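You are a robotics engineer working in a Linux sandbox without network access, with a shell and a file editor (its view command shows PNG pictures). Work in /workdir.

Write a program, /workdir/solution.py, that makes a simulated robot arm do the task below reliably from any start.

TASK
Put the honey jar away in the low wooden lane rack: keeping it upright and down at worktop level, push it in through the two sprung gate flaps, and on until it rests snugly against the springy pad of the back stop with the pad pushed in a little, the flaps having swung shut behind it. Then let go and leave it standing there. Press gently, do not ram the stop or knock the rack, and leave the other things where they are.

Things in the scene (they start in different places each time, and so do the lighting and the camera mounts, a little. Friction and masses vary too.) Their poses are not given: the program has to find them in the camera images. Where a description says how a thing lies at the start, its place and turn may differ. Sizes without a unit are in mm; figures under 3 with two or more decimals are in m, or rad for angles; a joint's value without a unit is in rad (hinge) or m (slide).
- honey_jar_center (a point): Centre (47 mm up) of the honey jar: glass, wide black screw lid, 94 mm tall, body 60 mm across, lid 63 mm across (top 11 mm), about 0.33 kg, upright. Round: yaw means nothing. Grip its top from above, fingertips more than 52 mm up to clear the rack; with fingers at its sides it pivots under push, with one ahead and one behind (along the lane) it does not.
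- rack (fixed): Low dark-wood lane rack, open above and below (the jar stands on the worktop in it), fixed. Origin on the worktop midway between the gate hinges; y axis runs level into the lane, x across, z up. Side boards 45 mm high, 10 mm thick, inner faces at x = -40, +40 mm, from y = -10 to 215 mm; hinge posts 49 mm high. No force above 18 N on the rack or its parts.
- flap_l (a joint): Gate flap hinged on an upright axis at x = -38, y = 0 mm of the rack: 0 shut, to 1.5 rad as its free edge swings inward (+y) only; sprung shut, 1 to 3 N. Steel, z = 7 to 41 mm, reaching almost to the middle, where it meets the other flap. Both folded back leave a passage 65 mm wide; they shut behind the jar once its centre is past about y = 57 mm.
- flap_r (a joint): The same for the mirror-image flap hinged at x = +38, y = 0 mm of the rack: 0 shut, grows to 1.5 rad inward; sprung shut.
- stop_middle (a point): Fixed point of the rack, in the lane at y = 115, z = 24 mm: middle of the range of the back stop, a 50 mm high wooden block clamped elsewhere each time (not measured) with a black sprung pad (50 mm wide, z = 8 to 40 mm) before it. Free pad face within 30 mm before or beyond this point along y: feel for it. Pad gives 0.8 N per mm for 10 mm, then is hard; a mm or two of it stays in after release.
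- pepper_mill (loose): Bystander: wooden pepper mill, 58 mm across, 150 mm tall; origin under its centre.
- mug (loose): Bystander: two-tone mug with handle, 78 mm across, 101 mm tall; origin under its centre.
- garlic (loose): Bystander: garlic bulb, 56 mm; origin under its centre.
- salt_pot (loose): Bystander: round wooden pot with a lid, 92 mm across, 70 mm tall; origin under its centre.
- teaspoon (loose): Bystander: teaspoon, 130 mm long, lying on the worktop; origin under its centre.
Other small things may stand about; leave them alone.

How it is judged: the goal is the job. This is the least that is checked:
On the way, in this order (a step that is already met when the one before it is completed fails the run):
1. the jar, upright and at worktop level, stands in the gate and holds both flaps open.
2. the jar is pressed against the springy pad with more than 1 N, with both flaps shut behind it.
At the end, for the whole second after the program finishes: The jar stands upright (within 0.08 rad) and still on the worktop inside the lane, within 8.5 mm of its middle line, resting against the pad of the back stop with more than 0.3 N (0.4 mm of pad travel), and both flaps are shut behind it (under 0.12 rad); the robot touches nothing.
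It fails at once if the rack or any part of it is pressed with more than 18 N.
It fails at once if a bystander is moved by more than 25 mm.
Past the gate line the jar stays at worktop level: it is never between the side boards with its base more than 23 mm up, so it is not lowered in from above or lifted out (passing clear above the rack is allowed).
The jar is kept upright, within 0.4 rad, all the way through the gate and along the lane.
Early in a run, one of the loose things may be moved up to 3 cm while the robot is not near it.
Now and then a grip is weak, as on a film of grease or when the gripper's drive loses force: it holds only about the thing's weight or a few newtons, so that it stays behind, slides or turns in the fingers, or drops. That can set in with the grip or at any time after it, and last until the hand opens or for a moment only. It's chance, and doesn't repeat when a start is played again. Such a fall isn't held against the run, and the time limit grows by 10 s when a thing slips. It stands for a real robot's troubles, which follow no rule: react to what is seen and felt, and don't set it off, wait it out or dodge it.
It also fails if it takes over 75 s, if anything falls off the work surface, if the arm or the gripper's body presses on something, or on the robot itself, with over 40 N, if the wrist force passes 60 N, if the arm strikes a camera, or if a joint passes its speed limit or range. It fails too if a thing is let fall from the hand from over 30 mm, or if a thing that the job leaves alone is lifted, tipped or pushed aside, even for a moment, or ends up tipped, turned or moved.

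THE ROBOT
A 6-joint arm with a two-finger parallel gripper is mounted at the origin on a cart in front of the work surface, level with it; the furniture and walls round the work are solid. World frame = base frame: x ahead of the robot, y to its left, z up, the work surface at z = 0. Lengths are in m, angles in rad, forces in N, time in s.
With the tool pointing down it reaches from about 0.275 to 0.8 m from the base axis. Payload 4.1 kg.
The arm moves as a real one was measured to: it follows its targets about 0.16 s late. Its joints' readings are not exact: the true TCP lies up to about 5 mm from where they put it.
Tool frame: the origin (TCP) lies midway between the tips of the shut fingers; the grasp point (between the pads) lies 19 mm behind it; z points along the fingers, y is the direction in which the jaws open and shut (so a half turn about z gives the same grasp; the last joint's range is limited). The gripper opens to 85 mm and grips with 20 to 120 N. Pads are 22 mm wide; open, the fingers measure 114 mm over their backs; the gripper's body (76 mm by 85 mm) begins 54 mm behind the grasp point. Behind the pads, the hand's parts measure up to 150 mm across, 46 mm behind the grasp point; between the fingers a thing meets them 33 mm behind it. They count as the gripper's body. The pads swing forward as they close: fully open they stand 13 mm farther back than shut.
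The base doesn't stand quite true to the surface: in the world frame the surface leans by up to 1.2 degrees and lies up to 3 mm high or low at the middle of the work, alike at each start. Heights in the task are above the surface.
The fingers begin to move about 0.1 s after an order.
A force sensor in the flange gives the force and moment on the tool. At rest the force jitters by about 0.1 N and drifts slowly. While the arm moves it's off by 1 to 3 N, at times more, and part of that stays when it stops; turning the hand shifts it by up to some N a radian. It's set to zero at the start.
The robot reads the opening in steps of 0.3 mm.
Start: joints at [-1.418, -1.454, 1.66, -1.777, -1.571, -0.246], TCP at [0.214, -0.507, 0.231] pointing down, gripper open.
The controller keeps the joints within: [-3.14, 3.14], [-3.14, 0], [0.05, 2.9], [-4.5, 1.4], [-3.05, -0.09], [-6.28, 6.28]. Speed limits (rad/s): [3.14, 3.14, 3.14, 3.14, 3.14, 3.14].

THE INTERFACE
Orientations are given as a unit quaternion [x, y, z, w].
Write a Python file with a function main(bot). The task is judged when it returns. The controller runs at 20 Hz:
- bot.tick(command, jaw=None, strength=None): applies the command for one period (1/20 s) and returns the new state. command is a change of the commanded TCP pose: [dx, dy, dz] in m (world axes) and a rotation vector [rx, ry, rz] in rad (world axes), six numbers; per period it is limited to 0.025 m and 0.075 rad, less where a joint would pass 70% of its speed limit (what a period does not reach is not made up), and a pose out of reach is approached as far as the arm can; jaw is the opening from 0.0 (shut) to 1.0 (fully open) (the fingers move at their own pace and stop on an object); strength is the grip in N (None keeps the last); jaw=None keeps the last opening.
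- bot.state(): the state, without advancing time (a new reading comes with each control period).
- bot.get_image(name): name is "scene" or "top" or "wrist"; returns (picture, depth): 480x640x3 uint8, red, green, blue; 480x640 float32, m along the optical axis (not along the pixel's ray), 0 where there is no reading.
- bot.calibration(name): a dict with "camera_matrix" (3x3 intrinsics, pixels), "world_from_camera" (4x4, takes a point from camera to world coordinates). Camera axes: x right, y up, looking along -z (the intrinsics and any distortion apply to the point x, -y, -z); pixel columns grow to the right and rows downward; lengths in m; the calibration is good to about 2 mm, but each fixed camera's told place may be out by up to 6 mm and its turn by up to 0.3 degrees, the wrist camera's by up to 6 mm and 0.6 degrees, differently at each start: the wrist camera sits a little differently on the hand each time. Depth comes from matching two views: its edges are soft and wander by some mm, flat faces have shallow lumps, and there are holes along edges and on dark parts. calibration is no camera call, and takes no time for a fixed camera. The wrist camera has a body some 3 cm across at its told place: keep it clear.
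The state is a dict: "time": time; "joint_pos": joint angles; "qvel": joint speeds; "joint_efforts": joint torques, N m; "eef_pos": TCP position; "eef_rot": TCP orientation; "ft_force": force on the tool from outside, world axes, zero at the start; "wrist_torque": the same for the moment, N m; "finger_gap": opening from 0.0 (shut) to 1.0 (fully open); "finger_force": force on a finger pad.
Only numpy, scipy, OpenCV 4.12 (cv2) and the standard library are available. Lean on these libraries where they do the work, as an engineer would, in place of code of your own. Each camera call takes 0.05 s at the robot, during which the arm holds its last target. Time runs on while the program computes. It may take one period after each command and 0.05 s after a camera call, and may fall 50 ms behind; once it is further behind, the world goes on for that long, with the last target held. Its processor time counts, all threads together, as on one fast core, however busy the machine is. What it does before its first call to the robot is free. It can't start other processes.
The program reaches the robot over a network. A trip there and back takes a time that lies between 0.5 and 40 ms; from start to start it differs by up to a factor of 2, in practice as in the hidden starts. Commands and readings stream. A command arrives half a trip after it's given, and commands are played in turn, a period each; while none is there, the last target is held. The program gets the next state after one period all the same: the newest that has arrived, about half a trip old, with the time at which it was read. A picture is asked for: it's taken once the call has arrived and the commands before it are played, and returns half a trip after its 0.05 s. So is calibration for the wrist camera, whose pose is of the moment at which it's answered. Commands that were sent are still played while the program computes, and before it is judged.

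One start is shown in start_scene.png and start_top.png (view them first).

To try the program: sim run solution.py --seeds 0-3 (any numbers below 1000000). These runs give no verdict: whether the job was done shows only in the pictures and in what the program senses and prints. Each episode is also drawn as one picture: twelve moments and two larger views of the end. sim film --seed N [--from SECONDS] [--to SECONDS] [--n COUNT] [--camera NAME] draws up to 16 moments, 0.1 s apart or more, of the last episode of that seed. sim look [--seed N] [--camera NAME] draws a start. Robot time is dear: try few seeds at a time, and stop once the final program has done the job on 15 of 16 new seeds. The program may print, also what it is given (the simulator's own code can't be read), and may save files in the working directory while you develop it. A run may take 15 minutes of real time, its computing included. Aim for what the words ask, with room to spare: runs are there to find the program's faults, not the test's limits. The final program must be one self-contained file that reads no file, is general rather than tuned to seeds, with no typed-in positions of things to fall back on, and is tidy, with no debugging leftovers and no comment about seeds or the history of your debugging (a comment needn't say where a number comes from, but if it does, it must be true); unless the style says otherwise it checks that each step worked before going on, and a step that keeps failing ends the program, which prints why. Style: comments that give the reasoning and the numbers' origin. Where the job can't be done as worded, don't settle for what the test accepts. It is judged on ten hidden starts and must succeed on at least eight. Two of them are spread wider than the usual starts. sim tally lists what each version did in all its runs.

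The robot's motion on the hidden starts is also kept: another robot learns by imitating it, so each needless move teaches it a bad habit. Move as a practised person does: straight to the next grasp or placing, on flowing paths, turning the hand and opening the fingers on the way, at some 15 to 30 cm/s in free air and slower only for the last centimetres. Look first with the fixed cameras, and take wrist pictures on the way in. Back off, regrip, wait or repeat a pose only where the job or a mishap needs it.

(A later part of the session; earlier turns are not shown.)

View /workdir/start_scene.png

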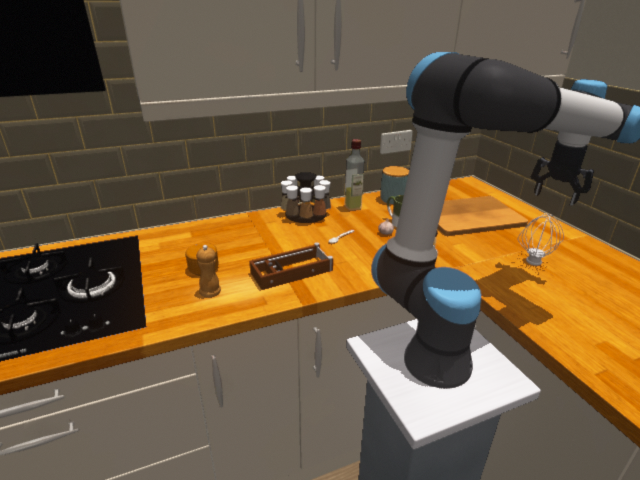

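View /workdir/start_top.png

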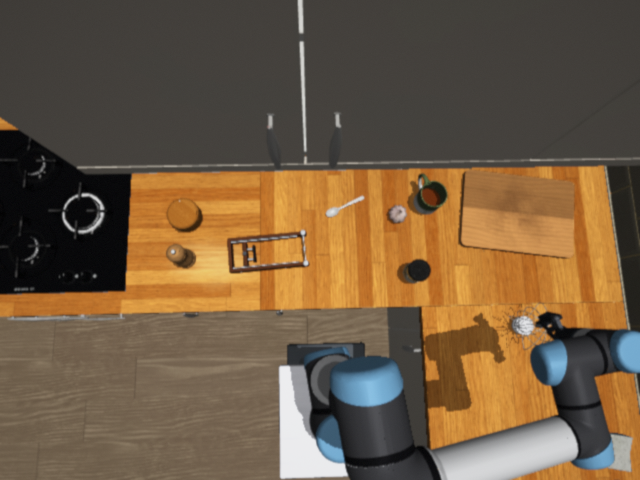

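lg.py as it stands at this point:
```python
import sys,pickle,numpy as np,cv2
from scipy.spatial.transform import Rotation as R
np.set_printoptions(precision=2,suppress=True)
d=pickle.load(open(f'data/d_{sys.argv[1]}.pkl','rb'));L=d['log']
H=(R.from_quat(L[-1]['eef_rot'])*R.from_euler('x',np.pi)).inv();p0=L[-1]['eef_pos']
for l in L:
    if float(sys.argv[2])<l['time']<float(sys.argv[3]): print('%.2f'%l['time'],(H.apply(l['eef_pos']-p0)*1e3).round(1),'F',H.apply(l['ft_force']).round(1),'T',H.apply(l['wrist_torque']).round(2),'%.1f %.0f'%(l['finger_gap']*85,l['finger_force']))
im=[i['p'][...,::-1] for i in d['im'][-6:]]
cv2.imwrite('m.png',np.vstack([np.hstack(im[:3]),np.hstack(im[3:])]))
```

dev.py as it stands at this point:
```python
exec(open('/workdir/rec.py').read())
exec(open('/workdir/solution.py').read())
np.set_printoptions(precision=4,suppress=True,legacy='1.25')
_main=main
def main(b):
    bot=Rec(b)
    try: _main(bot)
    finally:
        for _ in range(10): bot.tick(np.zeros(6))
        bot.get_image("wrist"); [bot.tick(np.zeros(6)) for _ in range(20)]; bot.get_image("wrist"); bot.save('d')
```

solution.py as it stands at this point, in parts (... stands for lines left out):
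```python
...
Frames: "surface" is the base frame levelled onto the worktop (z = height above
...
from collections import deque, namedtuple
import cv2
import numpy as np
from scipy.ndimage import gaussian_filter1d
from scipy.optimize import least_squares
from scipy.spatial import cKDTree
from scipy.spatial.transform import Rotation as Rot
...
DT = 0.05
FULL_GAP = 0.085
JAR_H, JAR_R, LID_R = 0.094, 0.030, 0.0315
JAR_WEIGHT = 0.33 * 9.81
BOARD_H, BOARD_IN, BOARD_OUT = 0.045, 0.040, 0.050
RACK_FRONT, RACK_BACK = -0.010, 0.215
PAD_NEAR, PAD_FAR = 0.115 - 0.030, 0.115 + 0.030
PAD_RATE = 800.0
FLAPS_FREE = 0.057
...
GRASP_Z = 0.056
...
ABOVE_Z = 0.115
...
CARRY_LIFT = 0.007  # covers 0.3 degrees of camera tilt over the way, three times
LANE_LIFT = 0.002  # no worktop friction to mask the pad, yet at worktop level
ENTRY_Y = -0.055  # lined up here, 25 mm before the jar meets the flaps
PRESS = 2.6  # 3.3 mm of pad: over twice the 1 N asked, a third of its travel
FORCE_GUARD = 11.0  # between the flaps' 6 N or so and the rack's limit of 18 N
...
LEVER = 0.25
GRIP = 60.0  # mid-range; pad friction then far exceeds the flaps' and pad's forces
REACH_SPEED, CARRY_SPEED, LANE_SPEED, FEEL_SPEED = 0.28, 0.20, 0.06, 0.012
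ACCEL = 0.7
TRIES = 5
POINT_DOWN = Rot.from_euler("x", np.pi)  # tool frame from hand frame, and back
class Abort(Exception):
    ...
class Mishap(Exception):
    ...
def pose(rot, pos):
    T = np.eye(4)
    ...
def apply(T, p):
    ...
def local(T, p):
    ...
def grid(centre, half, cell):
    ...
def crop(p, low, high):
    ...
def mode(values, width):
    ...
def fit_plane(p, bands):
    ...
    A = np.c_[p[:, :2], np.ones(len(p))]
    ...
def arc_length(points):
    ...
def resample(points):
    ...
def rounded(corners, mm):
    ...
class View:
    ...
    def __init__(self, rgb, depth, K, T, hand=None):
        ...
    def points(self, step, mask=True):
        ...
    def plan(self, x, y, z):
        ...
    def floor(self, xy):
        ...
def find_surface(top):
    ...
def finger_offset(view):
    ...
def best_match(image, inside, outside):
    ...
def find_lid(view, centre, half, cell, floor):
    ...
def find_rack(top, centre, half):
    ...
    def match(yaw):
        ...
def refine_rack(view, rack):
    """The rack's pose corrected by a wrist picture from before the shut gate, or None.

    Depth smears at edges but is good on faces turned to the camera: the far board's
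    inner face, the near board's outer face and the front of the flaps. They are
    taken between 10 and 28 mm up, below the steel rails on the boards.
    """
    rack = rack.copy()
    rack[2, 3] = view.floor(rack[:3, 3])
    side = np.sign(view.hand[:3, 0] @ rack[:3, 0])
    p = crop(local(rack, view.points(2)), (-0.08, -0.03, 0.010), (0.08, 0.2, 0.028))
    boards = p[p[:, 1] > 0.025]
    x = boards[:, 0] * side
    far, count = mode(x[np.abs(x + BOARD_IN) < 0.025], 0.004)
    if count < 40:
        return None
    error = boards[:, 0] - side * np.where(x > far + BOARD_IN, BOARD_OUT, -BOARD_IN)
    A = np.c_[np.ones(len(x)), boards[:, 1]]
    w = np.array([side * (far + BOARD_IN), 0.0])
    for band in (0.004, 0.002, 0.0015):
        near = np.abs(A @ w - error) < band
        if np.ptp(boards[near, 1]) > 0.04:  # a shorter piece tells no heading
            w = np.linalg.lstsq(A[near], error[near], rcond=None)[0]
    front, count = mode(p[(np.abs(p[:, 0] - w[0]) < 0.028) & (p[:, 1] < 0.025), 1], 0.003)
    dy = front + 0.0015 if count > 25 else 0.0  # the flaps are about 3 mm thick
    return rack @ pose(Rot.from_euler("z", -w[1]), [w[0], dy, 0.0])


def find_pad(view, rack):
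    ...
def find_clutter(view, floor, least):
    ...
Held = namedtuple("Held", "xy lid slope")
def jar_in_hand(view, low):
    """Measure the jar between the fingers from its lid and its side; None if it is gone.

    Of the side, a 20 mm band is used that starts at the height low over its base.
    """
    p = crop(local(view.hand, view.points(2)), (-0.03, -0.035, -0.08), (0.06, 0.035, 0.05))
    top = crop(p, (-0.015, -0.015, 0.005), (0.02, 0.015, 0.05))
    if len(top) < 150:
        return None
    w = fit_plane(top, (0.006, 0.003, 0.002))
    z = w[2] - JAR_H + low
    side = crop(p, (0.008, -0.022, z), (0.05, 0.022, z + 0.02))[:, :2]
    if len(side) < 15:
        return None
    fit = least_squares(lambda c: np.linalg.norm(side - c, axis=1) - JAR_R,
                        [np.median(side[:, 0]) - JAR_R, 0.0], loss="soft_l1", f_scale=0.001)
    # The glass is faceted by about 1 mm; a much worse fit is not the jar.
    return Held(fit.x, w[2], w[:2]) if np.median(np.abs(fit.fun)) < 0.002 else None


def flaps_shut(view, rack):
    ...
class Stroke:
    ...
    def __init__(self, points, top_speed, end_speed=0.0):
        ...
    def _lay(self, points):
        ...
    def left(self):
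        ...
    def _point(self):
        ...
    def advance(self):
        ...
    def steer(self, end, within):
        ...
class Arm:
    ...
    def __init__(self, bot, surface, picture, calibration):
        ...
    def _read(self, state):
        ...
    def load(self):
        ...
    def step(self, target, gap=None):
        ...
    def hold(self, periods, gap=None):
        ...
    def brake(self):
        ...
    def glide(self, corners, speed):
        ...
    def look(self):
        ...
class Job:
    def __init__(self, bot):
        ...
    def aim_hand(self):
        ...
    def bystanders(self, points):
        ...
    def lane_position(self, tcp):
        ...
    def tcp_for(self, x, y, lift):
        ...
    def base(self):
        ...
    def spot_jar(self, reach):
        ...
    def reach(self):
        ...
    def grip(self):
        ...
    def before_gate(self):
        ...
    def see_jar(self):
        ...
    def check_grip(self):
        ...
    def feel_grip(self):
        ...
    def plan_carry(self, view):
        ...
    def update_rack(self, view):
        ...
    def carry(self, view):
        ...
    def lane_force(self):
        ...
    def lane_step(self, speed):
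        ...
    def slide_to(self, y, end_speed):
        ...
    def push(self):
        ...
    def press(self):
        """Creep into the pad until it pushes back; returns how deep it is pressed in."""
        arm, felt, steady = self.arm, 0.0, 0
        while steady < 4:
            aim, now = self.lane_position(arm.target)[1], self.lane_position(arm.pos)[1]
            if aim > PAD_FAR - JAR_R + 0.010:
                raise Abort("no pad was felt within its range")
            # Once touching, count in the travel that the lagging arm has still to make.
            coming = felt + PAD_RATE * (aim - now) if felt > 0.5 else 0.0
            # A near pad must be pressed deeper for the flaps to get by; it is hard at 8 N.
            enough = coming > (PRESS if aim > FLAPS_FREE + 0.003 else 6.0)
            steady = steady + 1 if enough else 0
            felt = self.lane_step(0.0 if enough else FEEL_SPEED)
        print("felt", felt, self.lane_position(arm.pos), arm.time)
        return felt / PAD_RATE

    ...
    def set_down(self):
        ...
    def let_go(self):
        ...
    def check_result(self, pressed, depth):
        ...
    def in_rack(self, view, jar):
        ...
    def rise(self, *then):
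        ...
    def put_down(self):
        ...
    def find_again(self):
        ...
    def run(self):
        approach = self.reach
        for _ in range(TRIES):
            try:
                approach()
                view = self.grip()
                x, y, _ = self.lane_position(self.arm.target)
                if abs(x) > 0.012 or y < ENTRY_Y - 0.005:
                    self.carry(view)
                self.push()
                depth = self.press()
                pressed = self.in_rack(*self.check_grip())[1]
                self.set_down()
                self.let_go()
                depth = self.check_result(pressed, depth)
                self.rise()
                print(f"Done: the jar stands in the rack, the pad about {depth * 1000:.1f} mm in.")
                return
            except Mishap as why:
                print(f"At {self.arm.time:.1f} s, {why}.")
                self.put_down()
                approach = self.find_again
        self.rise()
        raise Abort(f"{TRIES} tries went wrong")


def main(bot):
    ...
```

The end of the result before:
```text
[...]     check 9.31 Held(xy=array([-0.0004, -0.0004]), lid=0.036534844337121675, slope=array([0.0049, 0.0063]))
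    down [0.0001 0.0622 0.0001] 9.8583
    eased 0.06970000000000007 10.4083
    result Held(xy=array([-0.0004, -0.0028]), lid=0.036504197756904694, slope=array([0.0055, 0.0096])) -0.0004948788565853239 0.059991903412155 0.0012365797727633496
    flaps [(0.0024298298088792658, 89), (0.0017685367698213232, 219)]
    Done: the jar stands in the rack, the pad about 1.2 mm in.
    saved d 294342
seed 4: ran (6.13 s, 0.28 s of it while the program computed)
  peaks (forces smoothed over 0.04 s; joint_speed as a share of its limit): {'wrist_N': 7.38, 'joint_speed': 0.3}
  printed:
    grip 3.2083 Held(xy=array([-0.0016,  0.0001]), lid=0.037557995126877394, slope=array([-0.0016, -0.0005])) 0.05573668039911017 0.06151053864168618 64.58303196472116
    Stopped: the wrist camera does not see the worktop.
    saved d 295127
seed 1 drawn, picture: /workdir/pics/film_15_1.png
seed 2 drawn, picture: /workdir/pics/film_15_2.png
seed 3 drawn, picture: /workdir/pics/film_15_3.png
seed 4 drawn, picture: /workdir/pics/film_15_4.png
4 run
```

```bash
cd /workdir; python3 lg.py 279070 5.0 6.0;echo; python3 lg.py 279070 7.3 10.3; cat > pad.py <<'E'
import sys,pickle,glob
exec(open('solution.py').read())
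np.set_printoptions(precision=2,suppress=True)
H=lambda s:pose(Rot.from_quat(s['eef_rot']),s['eef_pos'])
def prof(key,draw=False):
    d=pickle.load(open(f'data/d_{key}.pkl','rb'));c=d['cal'][1];K=c['camera_matrix'];X=np.linalg.inv(H(c['st']))@c['world_from_camera']
    i=d['im'][1];X[:3,3]-=finger_offset(View(i['p'],i['z'],K,X))
    ref=H(d['im'][-3]['after'])@np.diag([1,-1,-1,1.]);rows=[]
    for i in d['im'][-5:]:
        v=View(i['p'],i['z'],K,np.linalg.inv(ref)@H(i['before'])@X)
        x,y=np.meshgrid(np.arange(.035,-.01,-.0001),np.arange(.0,.08,.0001),indexing='ij')
        c=local(v.T,np.dstack([x,y,0*x+.040-GRASP_Z]));u=(K[0,2]-K[0,0]*c[...,0]/c[...,2]).astype('f');w=(K[1,2]+K[1,1]*c[...,1]/c[...,2]).astype('f')
        im=cv2.remap(i['p'][...,::-1].copy(),u,w,cv2.INTER_CUBIC)[50:350];im=(255*(im/255)**.6).astype(np.uint8)
        for k in range(0,800,50): cv2.line(im,(k,0),(k,300),(0,0,255))
        rows.append(im)
    return np.vstack(rows)
cv2.imwrite('m.png',np.hstack([prof(k) for k in sys.argv[1:]]))
E
python3 pad.py 279070 292923
```

View /workdir/m.png

```text
5.05 [   2.7 -164.4  -52.3] F [-1.4  1.4 -3.2] T [ 0.07  0.03 -0.01] 61.5 66
5.10 [   1.6 -159.4  -52.7] F [ 0.4  1.2 -4.1] T [ 0.1   0.03 -0.01] 61.5 66
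5.15 [   0.9 -155.2  -52.9] F [-0.8  1.2 -2.9] T [0.13 0.03 0.  ] 61.5 66
5.20 [   0.5 -152.1  -53.3] F [-0.5  1.6 -3.1] T [ 0.07  0.01 -0.02] 61.5 66
5.25 [   0.3 -149.4  -54.1] F [-0.2  1.6 -2.5] T [ 0.02 -0.01 -0.01] 61.5 66
5.30 [   0.2 -146.8  -55.2] F [-0.8  1.7 -3.3] T [ 0.01 -0.   -0.01] 61.5 66
5.42 [  -0. -141.  -57.] F [-1.3  2.2 -2.4] T [ 0.07 -0.01 -0.02] 61.5 66
5.47 [  -0.  -139.2  -57.4] F [-0.5  0.8 -2.9] T [-0.02 -0.01 -0.01] 61.5 66
5.52 [  -0.1 -137.2  -57.6] F [-1.3  0.9 -2.4] T [-0.02 -0.01 -0.01] 61.5 66
5.57 [  -0.1 -134.7  -57.6] F [-0.9  1.6 -2.4] T [-0.01 -0.01 -0.  ] 61.5 66
5.62 [  -0.1 -132.1  -57.6] F [-0.5  1.1 -2.4] T [ 0.01 -0.01 -0.  ] 61.5 66
5.67 [  -0.1 -129.2  -57.6] F [-0.   1.  -3.3] T [ 0.01 -0.01 -0.  ] 61.5 66
5.72 [  -0.1 -126.4  -57.6] F [ 0.3 -0.2 -2.3] T [-0.31 -0.03  0.  ] 61.5 66
5.77 [  -0.1 -123.5  -57.6] F [ 0.2 -0.8 -2. ] T [-0.36 -0.06 -0.  ] 61.5 66
5.82 [  -0.1 -120.6  -57.6] F [-0.1 -0.3 -3.1] T [-0.43 -0.09 -0.01] 61.5 66
5.87 [  -0.1 -117.6  -57.6] F [-0.1 -1.8 -2.7] T [-0.5  -0.1  -0.01] 61.5 66
5.92 [  -0.1 -114.7  -57.6] F [-0.2 -1.7 -2.6] T [-0.71 -0.22 -0.  ] 61.5 66
5.97 [  -0.  -111.7  -57.6] F [-0.1 -1.1 -2.7] T [-0.79 -0.26 -0.  ] 61.5 66

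7.33 [ -0.2 -33.5 -57.1] F [-0.6  1.3 -2.9] T [ 0.01 -0.17 -0.  ] 61.2 66
7.38 [ -0.1 -30.5 -57.1] F [-0.6  1.8 -2.4] T [ 0.01 -0.03 -0.02] 61.2 66
7.42 [ -0.1 -27.5 -57.1] F [-0.4  0.4 -3.1] T [ 0.03 -0.01 -0.  ] 61.2 66
7.47 [ -0.1 -24.5 -57.1] F [-0.4  0.8 -2.6] T [ 0.03 -0.02 -0.02] 61.2 66
7.53 [ -0.1 -21.5 -57.1] F [ 0.3  1.5 -2. ] T [ 0.03 -0.02 -0.01] 61.2 66
7.58 [ -0.1 -18.6 -57.1] F [ 0.2  1.4 -2.3] T [ 0.04  0.   -0.01] 61.2 66
7.62 [ -0.1 -15.9 -57.1] F [-0.3  1.2 -2.7] T [ 0.06 -0.   -0.  ] 61.2 66
7.67 [ -0.1 -13.4 -57.1] F [ 0.2  1.1 -3. ] T [ 0.07 -0.01 -0.01] 61.2 66
7.72 [ -0.2 -11.3 -57.1] F [-0.3  1.1 -3.8] T [ 0.07 -0.01 -0.  ] 61.2 66
7.78 [ -0.2  -9.6 -57.1] F [-0.9  2.2 -3.2] T [ 0.06 -0.02 -0.02] 61.2 66
7.83 [ -0.2  -8.3 -57.1] F [-0.9  1.2 -2.7] T [ 0.05 -0.   -0.01] 61.2 66
7.88 [ -0.2  -7.3 -57.1] F [-0.5  1.  -2.9] T [ 0.04 -0.01 -0.  ] 61.2 66
7.92 [ -0.2  -6.4 -57.1] F [-0.5  1.1 -2.8] T [0.04 0.   0.  ] 61.2 66
7.97 [ -0.2  -5.7 -57.1] F [-0.4  1.  -2.4] T [ 0.03 -0.   -0.01] 61.2 66
8.03 [ -0.2  -5.  -57.1] F [-0.1  1.1 -2.4] T [ 0.03 -0.01  0.  ] 61.2 66
8.07 [ -0.2  -4.4 -57.1] F [-0.6  1.6 -1.9] T [ 0.02 -0.01 -0.  ] 61.2 66
8.12 [ -0.2  -3.8 -57.1] F [-0.2  1.6 -1.9] T [ 0.02 -0.01 -0.01] 61.2 66
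8.18 [ -0.2  -3.2 -57.1] F [-0.5  1.  -2.7] T [-0.   -0.01 -0.01] 61.2 66
8.22 [ -0.2  -2.6 -57.1] F [-0.7  0.4 -2.7] T [-0.15  0.01 -0.01] 61.2 66
8.28 [ -0.2  -2.  -57.1] F [-0.8 -0.  -2.5] T [-0.28  0.   -0.01] 61.2 66
8.32 [ -0.2  -1.5 -57.1] F [-0.5 -0.  -2.6] T [-0.38  0.03 -0.  ] 61.2 66
8.38 [ -0.1  -1.  -57.1] F [-0.9 -0.4 -2.4] T [-0.46  0.04 -0.01] 61.2 66
8.43 [ -0.1  -0.7 -57.1] F [-0.  -0.7 -2.1] T [-0.51  0.05  0.01] 61.2 66
8.47 [ -0.1  -0.5 -57.1] F [ 0.1 -0.8 -2.1] T [-0.55  0.05  0.01] 61.2 66
8.59 [ -0.1  -0.3 -57.1] F [-0.2 -1.  -2.4] T [-0.58  0.06 -0.  ] 61.2 66
8.64 [ -0.1  -0.3 -57.2] F [-0.1 -1.4 -1.6] T [-0.58  0.08  0.01] 61.2 66
8.69 [ -0.1  -0.2 -57.4] F [-0.4 -1.2 -1.8] T [-0.56  0.05  0.  ] 61.2 66
8.74 [ -0.1  -0.2 -57.6] F [-0.  -0.9 -2. ] T [-0.57  0.03  0.  ] 61.2 66
8.79 [ -0.1  -0.2 -57.8] F [ 0.1 -1.1 -1.5] T [-0.56  0.01  0.01] 61.2 66
8.84 [ -0.1  -0.2 -58.1] F [-0.  -1.1 -1.3] T [-0.58  0.01 -0.  ] 61.2 66
8.89 [ -0.1  -0.2 -58.3] F [-0.  -0.8 -1.5] T [-0.57  0.   -0.  ] 61.2 66
8.94 [ -0.1  -0.2 -58.5] F [ 0.1 -0.8 -1.7] T [-0.57  0.01 -0.  ] 61.2 66
8.99 [ -0.1  -0.2 -58.7] F [-0.1 -0.7 -1.3] T [-0.57 -0.02 -0.  ] 61.2 66
9.04 [  0.   -0.2 -58.8] F [-0.9 -1.7  3.3] T [-0.72  0.27  0.02] 61.5 67
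9.09 [  0.1  -0.2 -58.8] F [-2.  -2.1  6.4] T [-0.8   0.51  0.04] 61.5 67
9.14 [  0.2  -0.2 -58.8] F [-1.8 -1.8  5.7] T [-0.8   0.52  0.04] 61.5 67
9.19 [  0.1  -0.2 -58.8] F [-1.3 -1.4  3.5] T [-0.68  0.36  0.03] 61.5 67
9.24 [ -0.   -0.2 -58.9] F [ 0.  -0.5 -3.3] T [-0.6  -0.02 -0.01] 62.7 9
9.29 [ -0.1  -0.2 -58.9] F [ 0.   0.1 -0.7] T [-0.27  0.03 -0.  ] 63.4 1
9.34 [ -0.   -0.1 -58.9] F [-0.2  0.4 -0.6] T [-0.23  0.03 -0.  ] 64.0 1
9.39 [ -0.   -0.1 -58.9] F [-0.1  0.5 -0.7] T [-0.18  0.02 -0.01] 64.9 0
9.44 [ -0.   -0.1 -58.8] F [-0.2  0.5 -0.8] T [-0.16  0.02  0.  ] 65.5 0
9.49 [ -0.   -0.1 -58.8] F [-0.3  0.5 -0.8] T [-0.16  0.02 -0.01] 66.1 0
9.54 [ -0.   -0.1 -58.8] F [-0.3  0.4 -0.8] T [-0.14  0.02 -0.  ] 66.7 0
9.59 [ -0.   -0.1 -58.8] F [-0.4  0.9 -0.3] T [-0.05  0.03 -0.01] 67.7 0
9.64 [ -0.   -0.  -58.8] F [-0.1  1.2  0.4] T [-0.03  0.03 -0.01] 68.3 0
9.69 [ -0.   -0.  -58.8] F [-0.2  1.5  0.1] T [ 0.03  0.01 -0.01] 68.9 0
9.74 [  0.    0.  -58.8] F [-0.1  1.4  0.2] T [ 0.02  0.01 -0.  ] 69.5 0
9.79 [  0.    0.  -58.8] F [-0.3  1.5  0.5] T [ 0.02  0.01 -0.01] 74.4 0
9.84 [  0.    0.  -58.8] F [-0.3  1.2  0.3] T [ 0.01  0.01 -0.  ] 80.9 0
9.96 [  0.    0.  -58.8] F [-0.3  1.4 -0.1] T [ 0.03  0.   -0.  ] 84.9 0
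10.01 [ -0.1  -0.  -58.6] F [-0.5  1.5  0.1] T [ 0.03  0.01 -0.01] 84.9 0
10.06 [ -0.1  -0.  -57.6] F [-0.2  1.6 -0. ] T [ 0.02  0.01 -0.01] 84.9 0
10.11 [ -0.1  -0.  -55.6] F [-0.   1.1 -1.3] T [ 0.02  0.   -0.01] 84.9 0
10.16 [ -0.2  -0.1 -52.1] F [-0.6  2.  -1. ] T [ 0.03  0.01 -0.01] 84.9 0
10.21 [ -0.1  -0.  -47.1] F [-0.6  1.3 -1.1] T [ 0.02  0.01 -0.01] 84.9 0
10.26 [ -0.   -0.  -40.9] F [-0.3  0.9 -0.4] T [ 0.04  0.01 -0.01] 84.9 0
```

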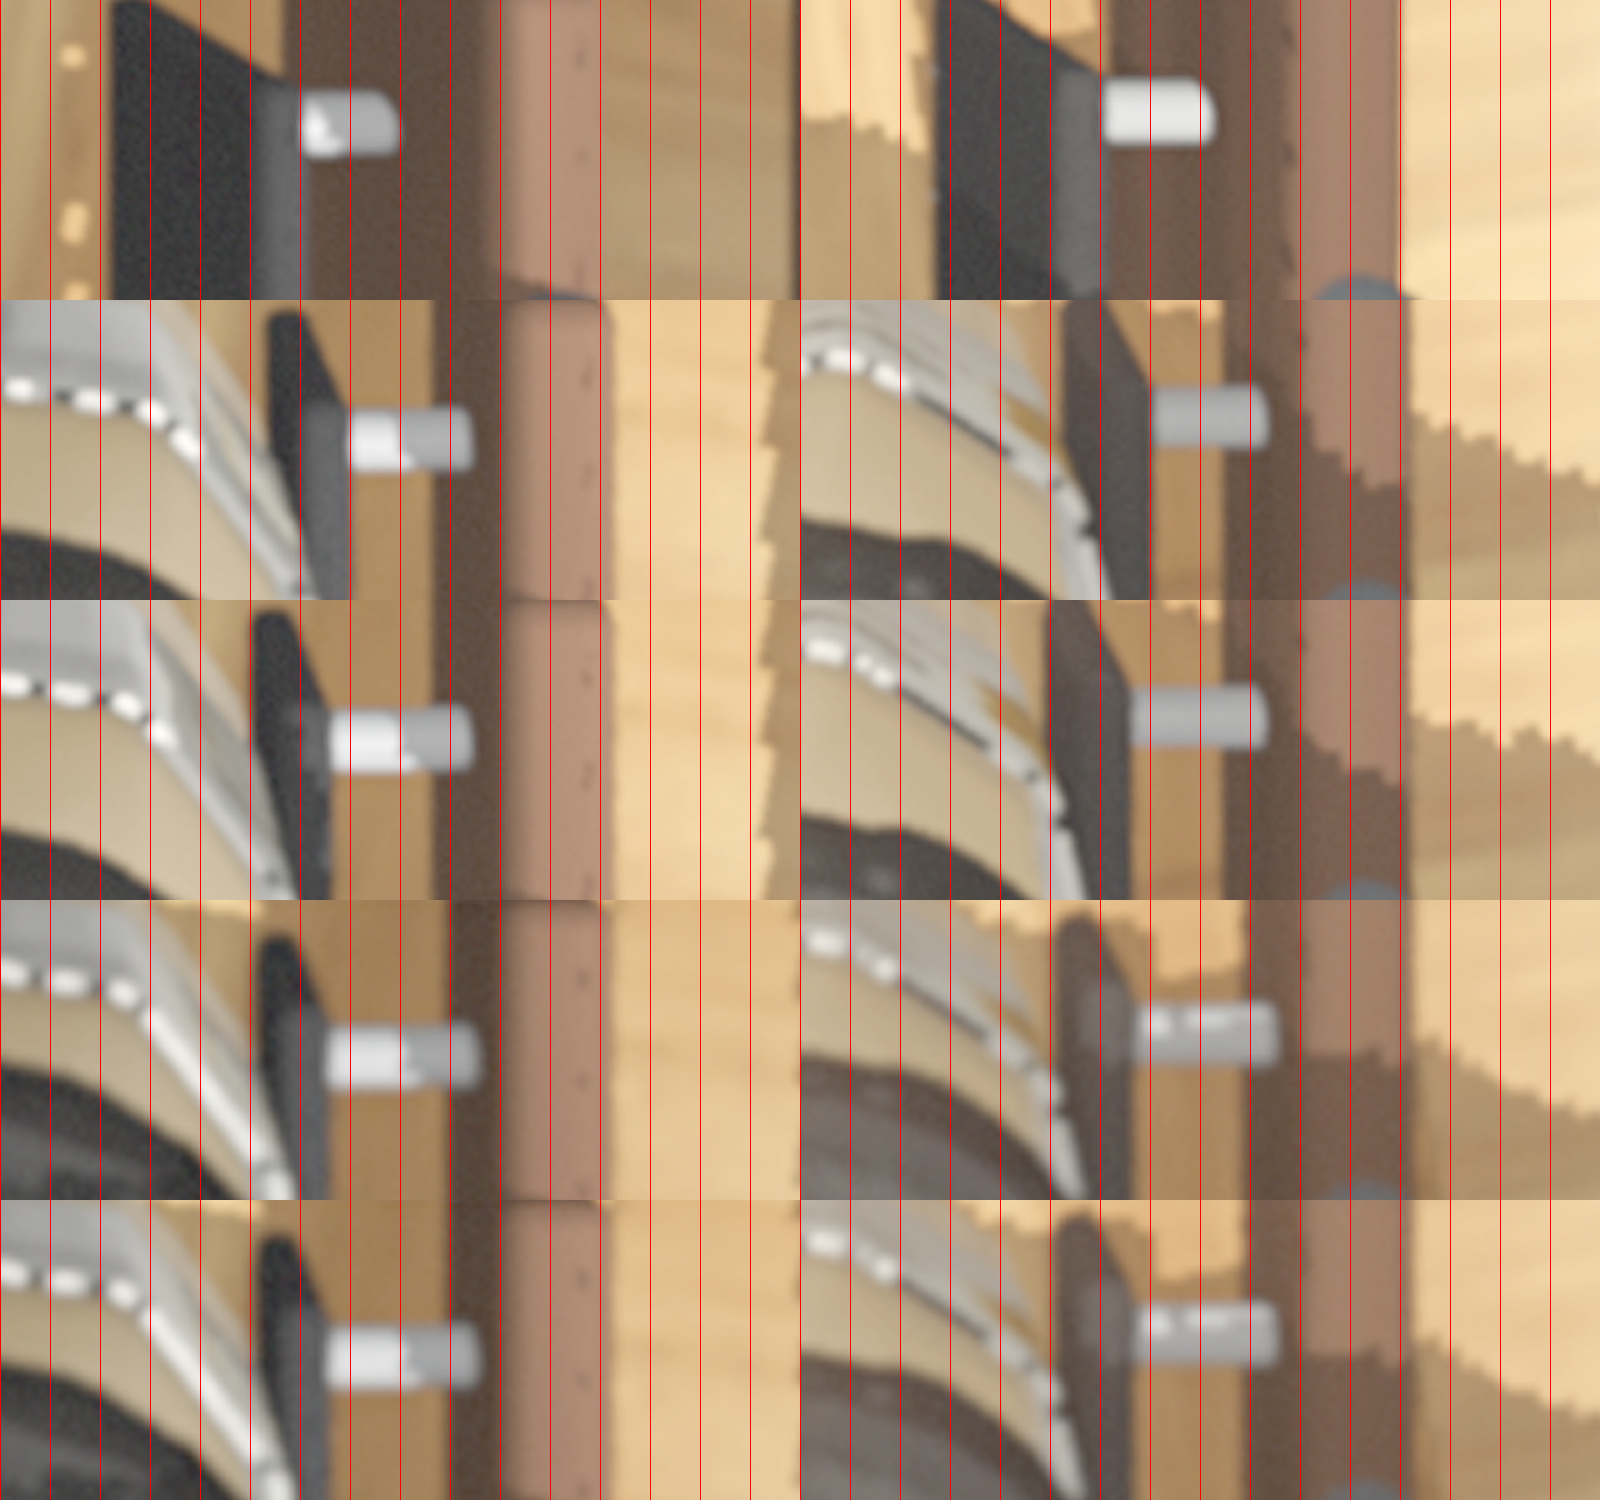

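```bash
cd /workdir; python3 - <<'E'
s=open('solution.py').read()
def rep(a,b):
    global s
    assert s.count(a)==1,(a,s.count(a)); s=s.replace(a,b)
rep("rack[2, 3] = view.floor(rack[:3, 3])","rack[2, 3] = view.floor(view.hand[:3, 3])")
a=s.index("    side = crop(p, (0.008"); b=s.index("    # The glass is faceted")
s=s[:a]+'''    xy = np.zeros(2)
    for _ in range(3):  # an arc that is cut off unevenly biases the fit, so recentre it
        side = crop(p, (0.005, xy[1] - 0.021, z), (0.05, xy[1] + 0.021, z + 0.02))[:, :2]
        if len(side) < 15:
            return None
        fit = least_squares(lambda c: np.linalg.norm(side - c, axis=1) - JAR_R,
                            [np.median(side[:, 0]) - JAR_R, xy[1]], loss="soft_l1", f_scale=0.001)
        xy = fit.x
'''+s[b:]
rep("return Held(fit.x, w[2]","return Held(xy, w[2]")
rep('''        """Creep into the pad until it pushes back; returns how deep it is pressed in."""''','''        """Creep into the pad until it pushes back."""''')
rep('''        return felt / PAD_RATE
''','')
rep('''                depth = self.press()
                pressed = self.in_rack(*self.check_grip())[1]
''','''                self.press()
                pressed = self.in_rack(*self.check_grip())[1]
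                depth = self.lane_force()[1] / PAD_RATE
''')
open('solution.py','w').write(s)
E
cat > dev.py <<'E'
exec(open('/workdir/rec.py').read())
exec(open('/workdir/solution.py').read())
np.set_printoptions(precision=4,suppress=True,legacy='1.25')
_main=main
def main(b):
    bot=Rec(b)
    try: _main(bot)
    finally: bot.save('d')
E
sim run dev.py --seeds 4-9 | cut -c1-170
```

```text
seed 4: ran (12.25 s, 0.29 s of it while the program computed)
  peaks (forces smoothed over 0.04 s; joint_speed as a share of its limit): {'wrist_N': 7.43, 'joint_speed': 0.3}
  printed:
    grip 3.2167 Held(xy=array([-0.0016,  0.    ]), lid=0.037522741088288784, slope=array([-0.0025,  0.0014])) 0.0557624941292242 0.06151053864168618 64.53790930041578
    carry 0.0 0.007000000000000001 1793
    check 4.88 Held(xy=array([-0.0015,  0.    ]), lid=0.037500003224089126, slope=array([ 0.0015, -0.0008]))
    rack [ 0.0145  0.0019 -0.0003] -0.4810774540299361
    check 5.59 Held(xy=array([-0.0014, -0.0002]), lid=0.037454037817791705, slope=array([-0.0011, -0.0011]))
    rack [-0.0009 -0.0014  0.0001] 0.2967638898160806
    gate 5.349570164790923
    check 6.81 Held(xy=array([-0.0021, -0.0005]), lid=0.03747910464961585, slope=array([-0.0035, -0.0016]))
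    pad 0.12268964359695908
    felt 2.5171399581897536 [-0.0001  0.094   0.0017] 8.6083
    check 8.68 Held(xy=array([-0.0021, -0.0006]), lid=0.03743886208140025, slope=array([-0.0011,  0.    ]))
    down [0.0001 0.0943 0.0003] 9.175
    eased 0.07110000000000008 9.825
    result Held(xy=array([-0.002 , -0.0033]), lid=0.03732796880752536, slope=array([0.0026, 0.004 ])) -0.0006038330806961476 0.09142005455187274 0.0010215221493290127
    flaps [(0.002549244477908761, 236), (0.002676041626989553, 294)]
    Done: the jar stands in the rack, the pad about 1.0 mm in.
    saved d 295127
seed 5: ran (11.92 s, 0.33 s of it while the program computed)
  peaks (forces smoothed over 0.04 s; joint_speed as a share of its limit): {'wrist_N': 8.14, 'joint_speed': 0.34}
  printed:
    grip 3.0167 Held(xy=array([-0.0005, -0.0005]), lid=0.03765875832950249, slope=array([-0.0005, -0.0087])) 0.056074268677920036 0.06151053864168618 63.272502422332764
    carry 0.0 0.007 468
    check 5.08 Held(xy=array([-0.0004, -0.0007]), lid=0.037580832019807206, slope=array([ 0.0008, -0.0133]))
    rack [ 0.0063 -0.0078 -0.0003] 0.4577128266428578
    check 5.75 Held(xy=array([-0.0006, -0.0005]), lid=0.037549483944921073, slope=array([ 0.0028, -0.0112]))
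    rack [-0.002   0.0004  0.0002] 0.6362963251890703
    gate 6.380033632106066
    check 7.02 Held(xy=array([-0.0012, -0.0002]), lid=0.03755303147956085, slope=array([ 0.0034, -0.0112]))
    pad 0.08876027216300991
    felt 2.3596398287483824 [-0.0001  0.0611  0.0018] 8.3167
    check 8.38 Held(xy=array([-0.0013, -0.0004]), lid=0.0375443438080864, slope=array([ 0.0011, -0.0137]))
    down [0.0001 0.0614 0.0003] 8.8833
    eased 0.07040000000000007 9.4833
    result Held(xy=array([-0.0011, -0.0031]), lid=0.03736311727555538, slope=array([ 0.0077, -0.0033])) -0.0005235732807935557 0.05899434875324224 0.0008389713916175309
    flaps [(0.0028112846846566307, 53), (0.00151932832405238, 235)]
    Done: the jar stands in the rack, the pad about 0.8 mm in.
    saved d 269417
seed 6: ran (12.52 s, 0.29 s of it while the program computed)
  peaks (forces smoothed over 0.04 s; joint_speed as a share of its limit): {'wrist_N': 9.9, 'joint_speed': 0.31}
  printed:
    grip 3.6667 Held(xy=array([-0.0014, -0.0002]), lid=0.03642097863039886, slope=array([ 0.0023, -0.0004])) 0.05675005031390676 0.061202985948477756 63.18860650062561
    carry 0.0 0.007000000000000001 2218
    check 4.48 Held(xy=array([-0.0014, -0.    ]), lid=0.03629831313430299, slope=array([ 0.0029, -0.0051]))
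    rack [ 0.0052 -0.0017  0.0002] -0.4502204678634037
    check 5.25 Held(xy=array([-0.0013, -0.0001]), lid=0.03632222606026427, slope=array([ 0.001 , -0.0016]))
    rack [-0.0008  0.0007  0.0003] -0.14813015192967677
    gate 7.66524192675
    check 6.47 Held(xy=array([-0.0015, -0.0002]), lid=0.036300775996623125, slope=array([ 0.0043, -0.0054]))
    pad 0.14463862010430836
    felt 2.688209260833794 [-0.0001  0.1185  0.0018] 8.9667
    check 9.03 Held(xy=array([-0.0015, -0.0001]), lid=0.036285495532996224, slope=array([-0.0004, -0.0023]))
    down [0.0002 0.1186 0.0006] 9.4833
    eased 0.07040000000000007 10.0833
    result Held(xy=array([-0.0017, -0.0034]), lid=0.036197007570446395, slope=array([0.0056, 0.0051])) -0.00043006854277769657 0.11562436285684788 0.0005028586216706127
    flaps [(0.003024491481207787, 291), (0.0027563298786275267, 342)]
    Done: the jar stands in the rack, the pad about 0.5 mm in.
    saved d 277192
seed 7: ran (11.99 s, 0.33 s of it while the program computed)
  peaks (forces smoothed over 0.04 s; joint_speed as a share of its limit): {'wrist_N': 7.94, 'joint_speed': 0.33}
  printed:
    grip 2.95 Held(xy=array([-0.0001, -0.0004]), lid=0.037008941213515494, slope=array([-0.0121, -0.0125])) 0.05631840716589892 0.06151053864168618 64.36296927754938
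    carry 0.0 0.007000000000000001 4239
    check 4.96 Held(xy=array([-0.0001, -0.0003]), lid=0.03697536059409781, slope=array([-0.0104, -0.0103]))
    rack [ 0.0049 -0.0072 -0.0009] -0.22301496373151944
    check 5.67 Held(xy=array([-0.0001, -0.0009]), lid=0.03694648235909826, slope=array([-0.0068, -0.0139]))
    rack [-0.0007  0.002  -0.    ] 0.18786056031212828
    gate 5.10016457226327
    check 6.94 Held(xy=array([-0.0005,  0.0001]), lid=0.03697711813847441, slope=array([-0.0043, -0.0143]))
    pad 0.10376608582096762
    felt 2.2518968145228246 [-0.0002  0.0746  0.0017] 8.3917
    check 8.46 Held(xy=array([-0.0006,  0.0001]), lid=0.03696227155675987, slope=array([-0.0098, -0.0158]))
    down [0.     0.0749 0.0002] 8.9583
    eased 0.07040000000000007 9.5583
    result Held(xy=array([-0.0006, -0.0023]), lid=0.036798090518811166, slope=array([-0.0087, -0.0107])) -0.000509509546752844 0.07372559014486288 0.0009830894765829826
    flaps [(0.0028633422125764365, 137), (0.0025184371638204217, 250)]
    Done: the jar stands in the rack, the pad about 1.0 mm in.
    saved d 294257
seed 8: ran (12.35 s, 0.27 s of it while the program computed)
  peaks (forces smoothed over 0.04 s; joint_speed as a share of its limit): {'wrist_N': 9.26, 'joint_speed': 0.32}
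  printed:
    grip 3.35 Held(xy=array([-0.0007, -0.0013]), lid=0.0370843396218393, slope=array([ 0.001 , -0.0139])) 0.056307937363955465 0.06151053864168618 63.312981495584495
    carry 0.0 0.006999999999999999 880
    check 4.87 Held(xy=array([-0.0007, -0.0011]), lid=0.036966343621663664, slope=array([ 0.0038, -0.0083]))
    rack [ 0.0065 -0.0038  0.    ] 0.882277746797884
    check 5.53 Held(xy=array([-0.0004, -0.0013]), lid=0.036959845695948734, slope=array([ 0.0047, -0.0112]))
    rack [-0.0017  0.0006  0.0001] 0.1654679444329713
    gate 5.232669770759681
    check 6.8 Held(xy=array([-0.0011, -0.0006]), lid=0.03692232989503045, slope=array([ 0.0004, -0.0062]))
    pad 0.13777884055324754
    felt 2.2150530776799093 [-0.0002  0.1092  0.0018] 8.85
    check 8.92 Held(xy=array([-0.0011, -0.0006]), lid=0.03697308188732419, slope=array([-0.0003, -0.013 ]))
    down [0.0001 0.1095 0.0004] 9.4167
    eased 0.06900000000000006 9.9167
    result Held(xy=array([-0.0009, -0.0031]), lid=0.036838700698524185, slope=array([ 0.0053, -0.0066])) -0.0005317194705617472 0.10788821832950458 0.000811050602147249
    flaps [(0.002627224346258121, 277), (0.002360889024589357, 335)]
    Done: the jar stands in the rack, the pad about 0.8 mm in.
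    saved d 268324
seed 9: ran (11.8 s, 0.35 s of it while the program computed)
  peaks (forces smoothed over 0.04 s; joint_speed as a share of its limit): {'wrist_N': 8.39, 'joint_speed': 0.32}
  printed:
    grip 3.2667 Held(xy=array([-0.0002, -0.0013]), lid=0.03709679012374882, slope=array([ 0.013 , -0.0063])) 0.05637953189701994 0.06151053864168618 63.745561838150024
    carry 0.0 0.006999999999999999 2156
    check 4.38 Held(xy=array([-0.    , -0.0012]), lid=0.037039405020490274, slope=array([ 0.0122, -0.0097]))
    rack [ 0.0034 -0.0065  0.0002] -1.200453597250888
    check 5.1 Held(xy=array([-0.    , -0.0013]), lid=0.03702161450727965, slope=array([ 0.0137, -0.0096]))
    rack [-0.0015 -0.0008 -0.    ] 0.26120300237917
    gate 6.0861754141763145
    check 6.32 Held(xy=array([-0.001 , -0.0009]), lid=0.0370160574920901, slope=array([ 0.0116, -0.0059]))
    pad 0.12858086325789184
    felt 2.3956616515927456 [-0.0002  0.1001  0.0018] 8.2167
    check 8.28 Held(xy=array([-0.001 , -0.0008]), lid=0.03701362514857066, slope=array([ 0.0115, -0.0084]))
    down [0.     0.1002 0.0001] 8.825
    eased 0.06970000000000007 9.375
    result Held(xy=array([-0.0009, -0.0032]), lid=0.0369285495277724, slope=array([ 0.0183, -0.0092])) -0.0008133449180081011 0.0985580749666626 0.0010705403514391313
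    flaps [(0.0020697153685292624, 268), (0.00161482635948412, 331)]
    Done: the jar stands in the rack, the pad about 1.1 mm in.
    saved d 267030
seed 4 drawn, picture: /workdir/pics/film_21_4.png
seed 5 drawn, picture: /workdir/pics/film_21_5.png
seed 6 drawn, picture: /workdir/pics/film_21_6.png
seed 7 drawn, picture: /workdir/pics/film_21_7.png
seed 8 drawn, picture: /workdir/pics/film_21_8.png
seed 9 drawn, picture: /workdir/pics/film_21_9.png
6 run
```

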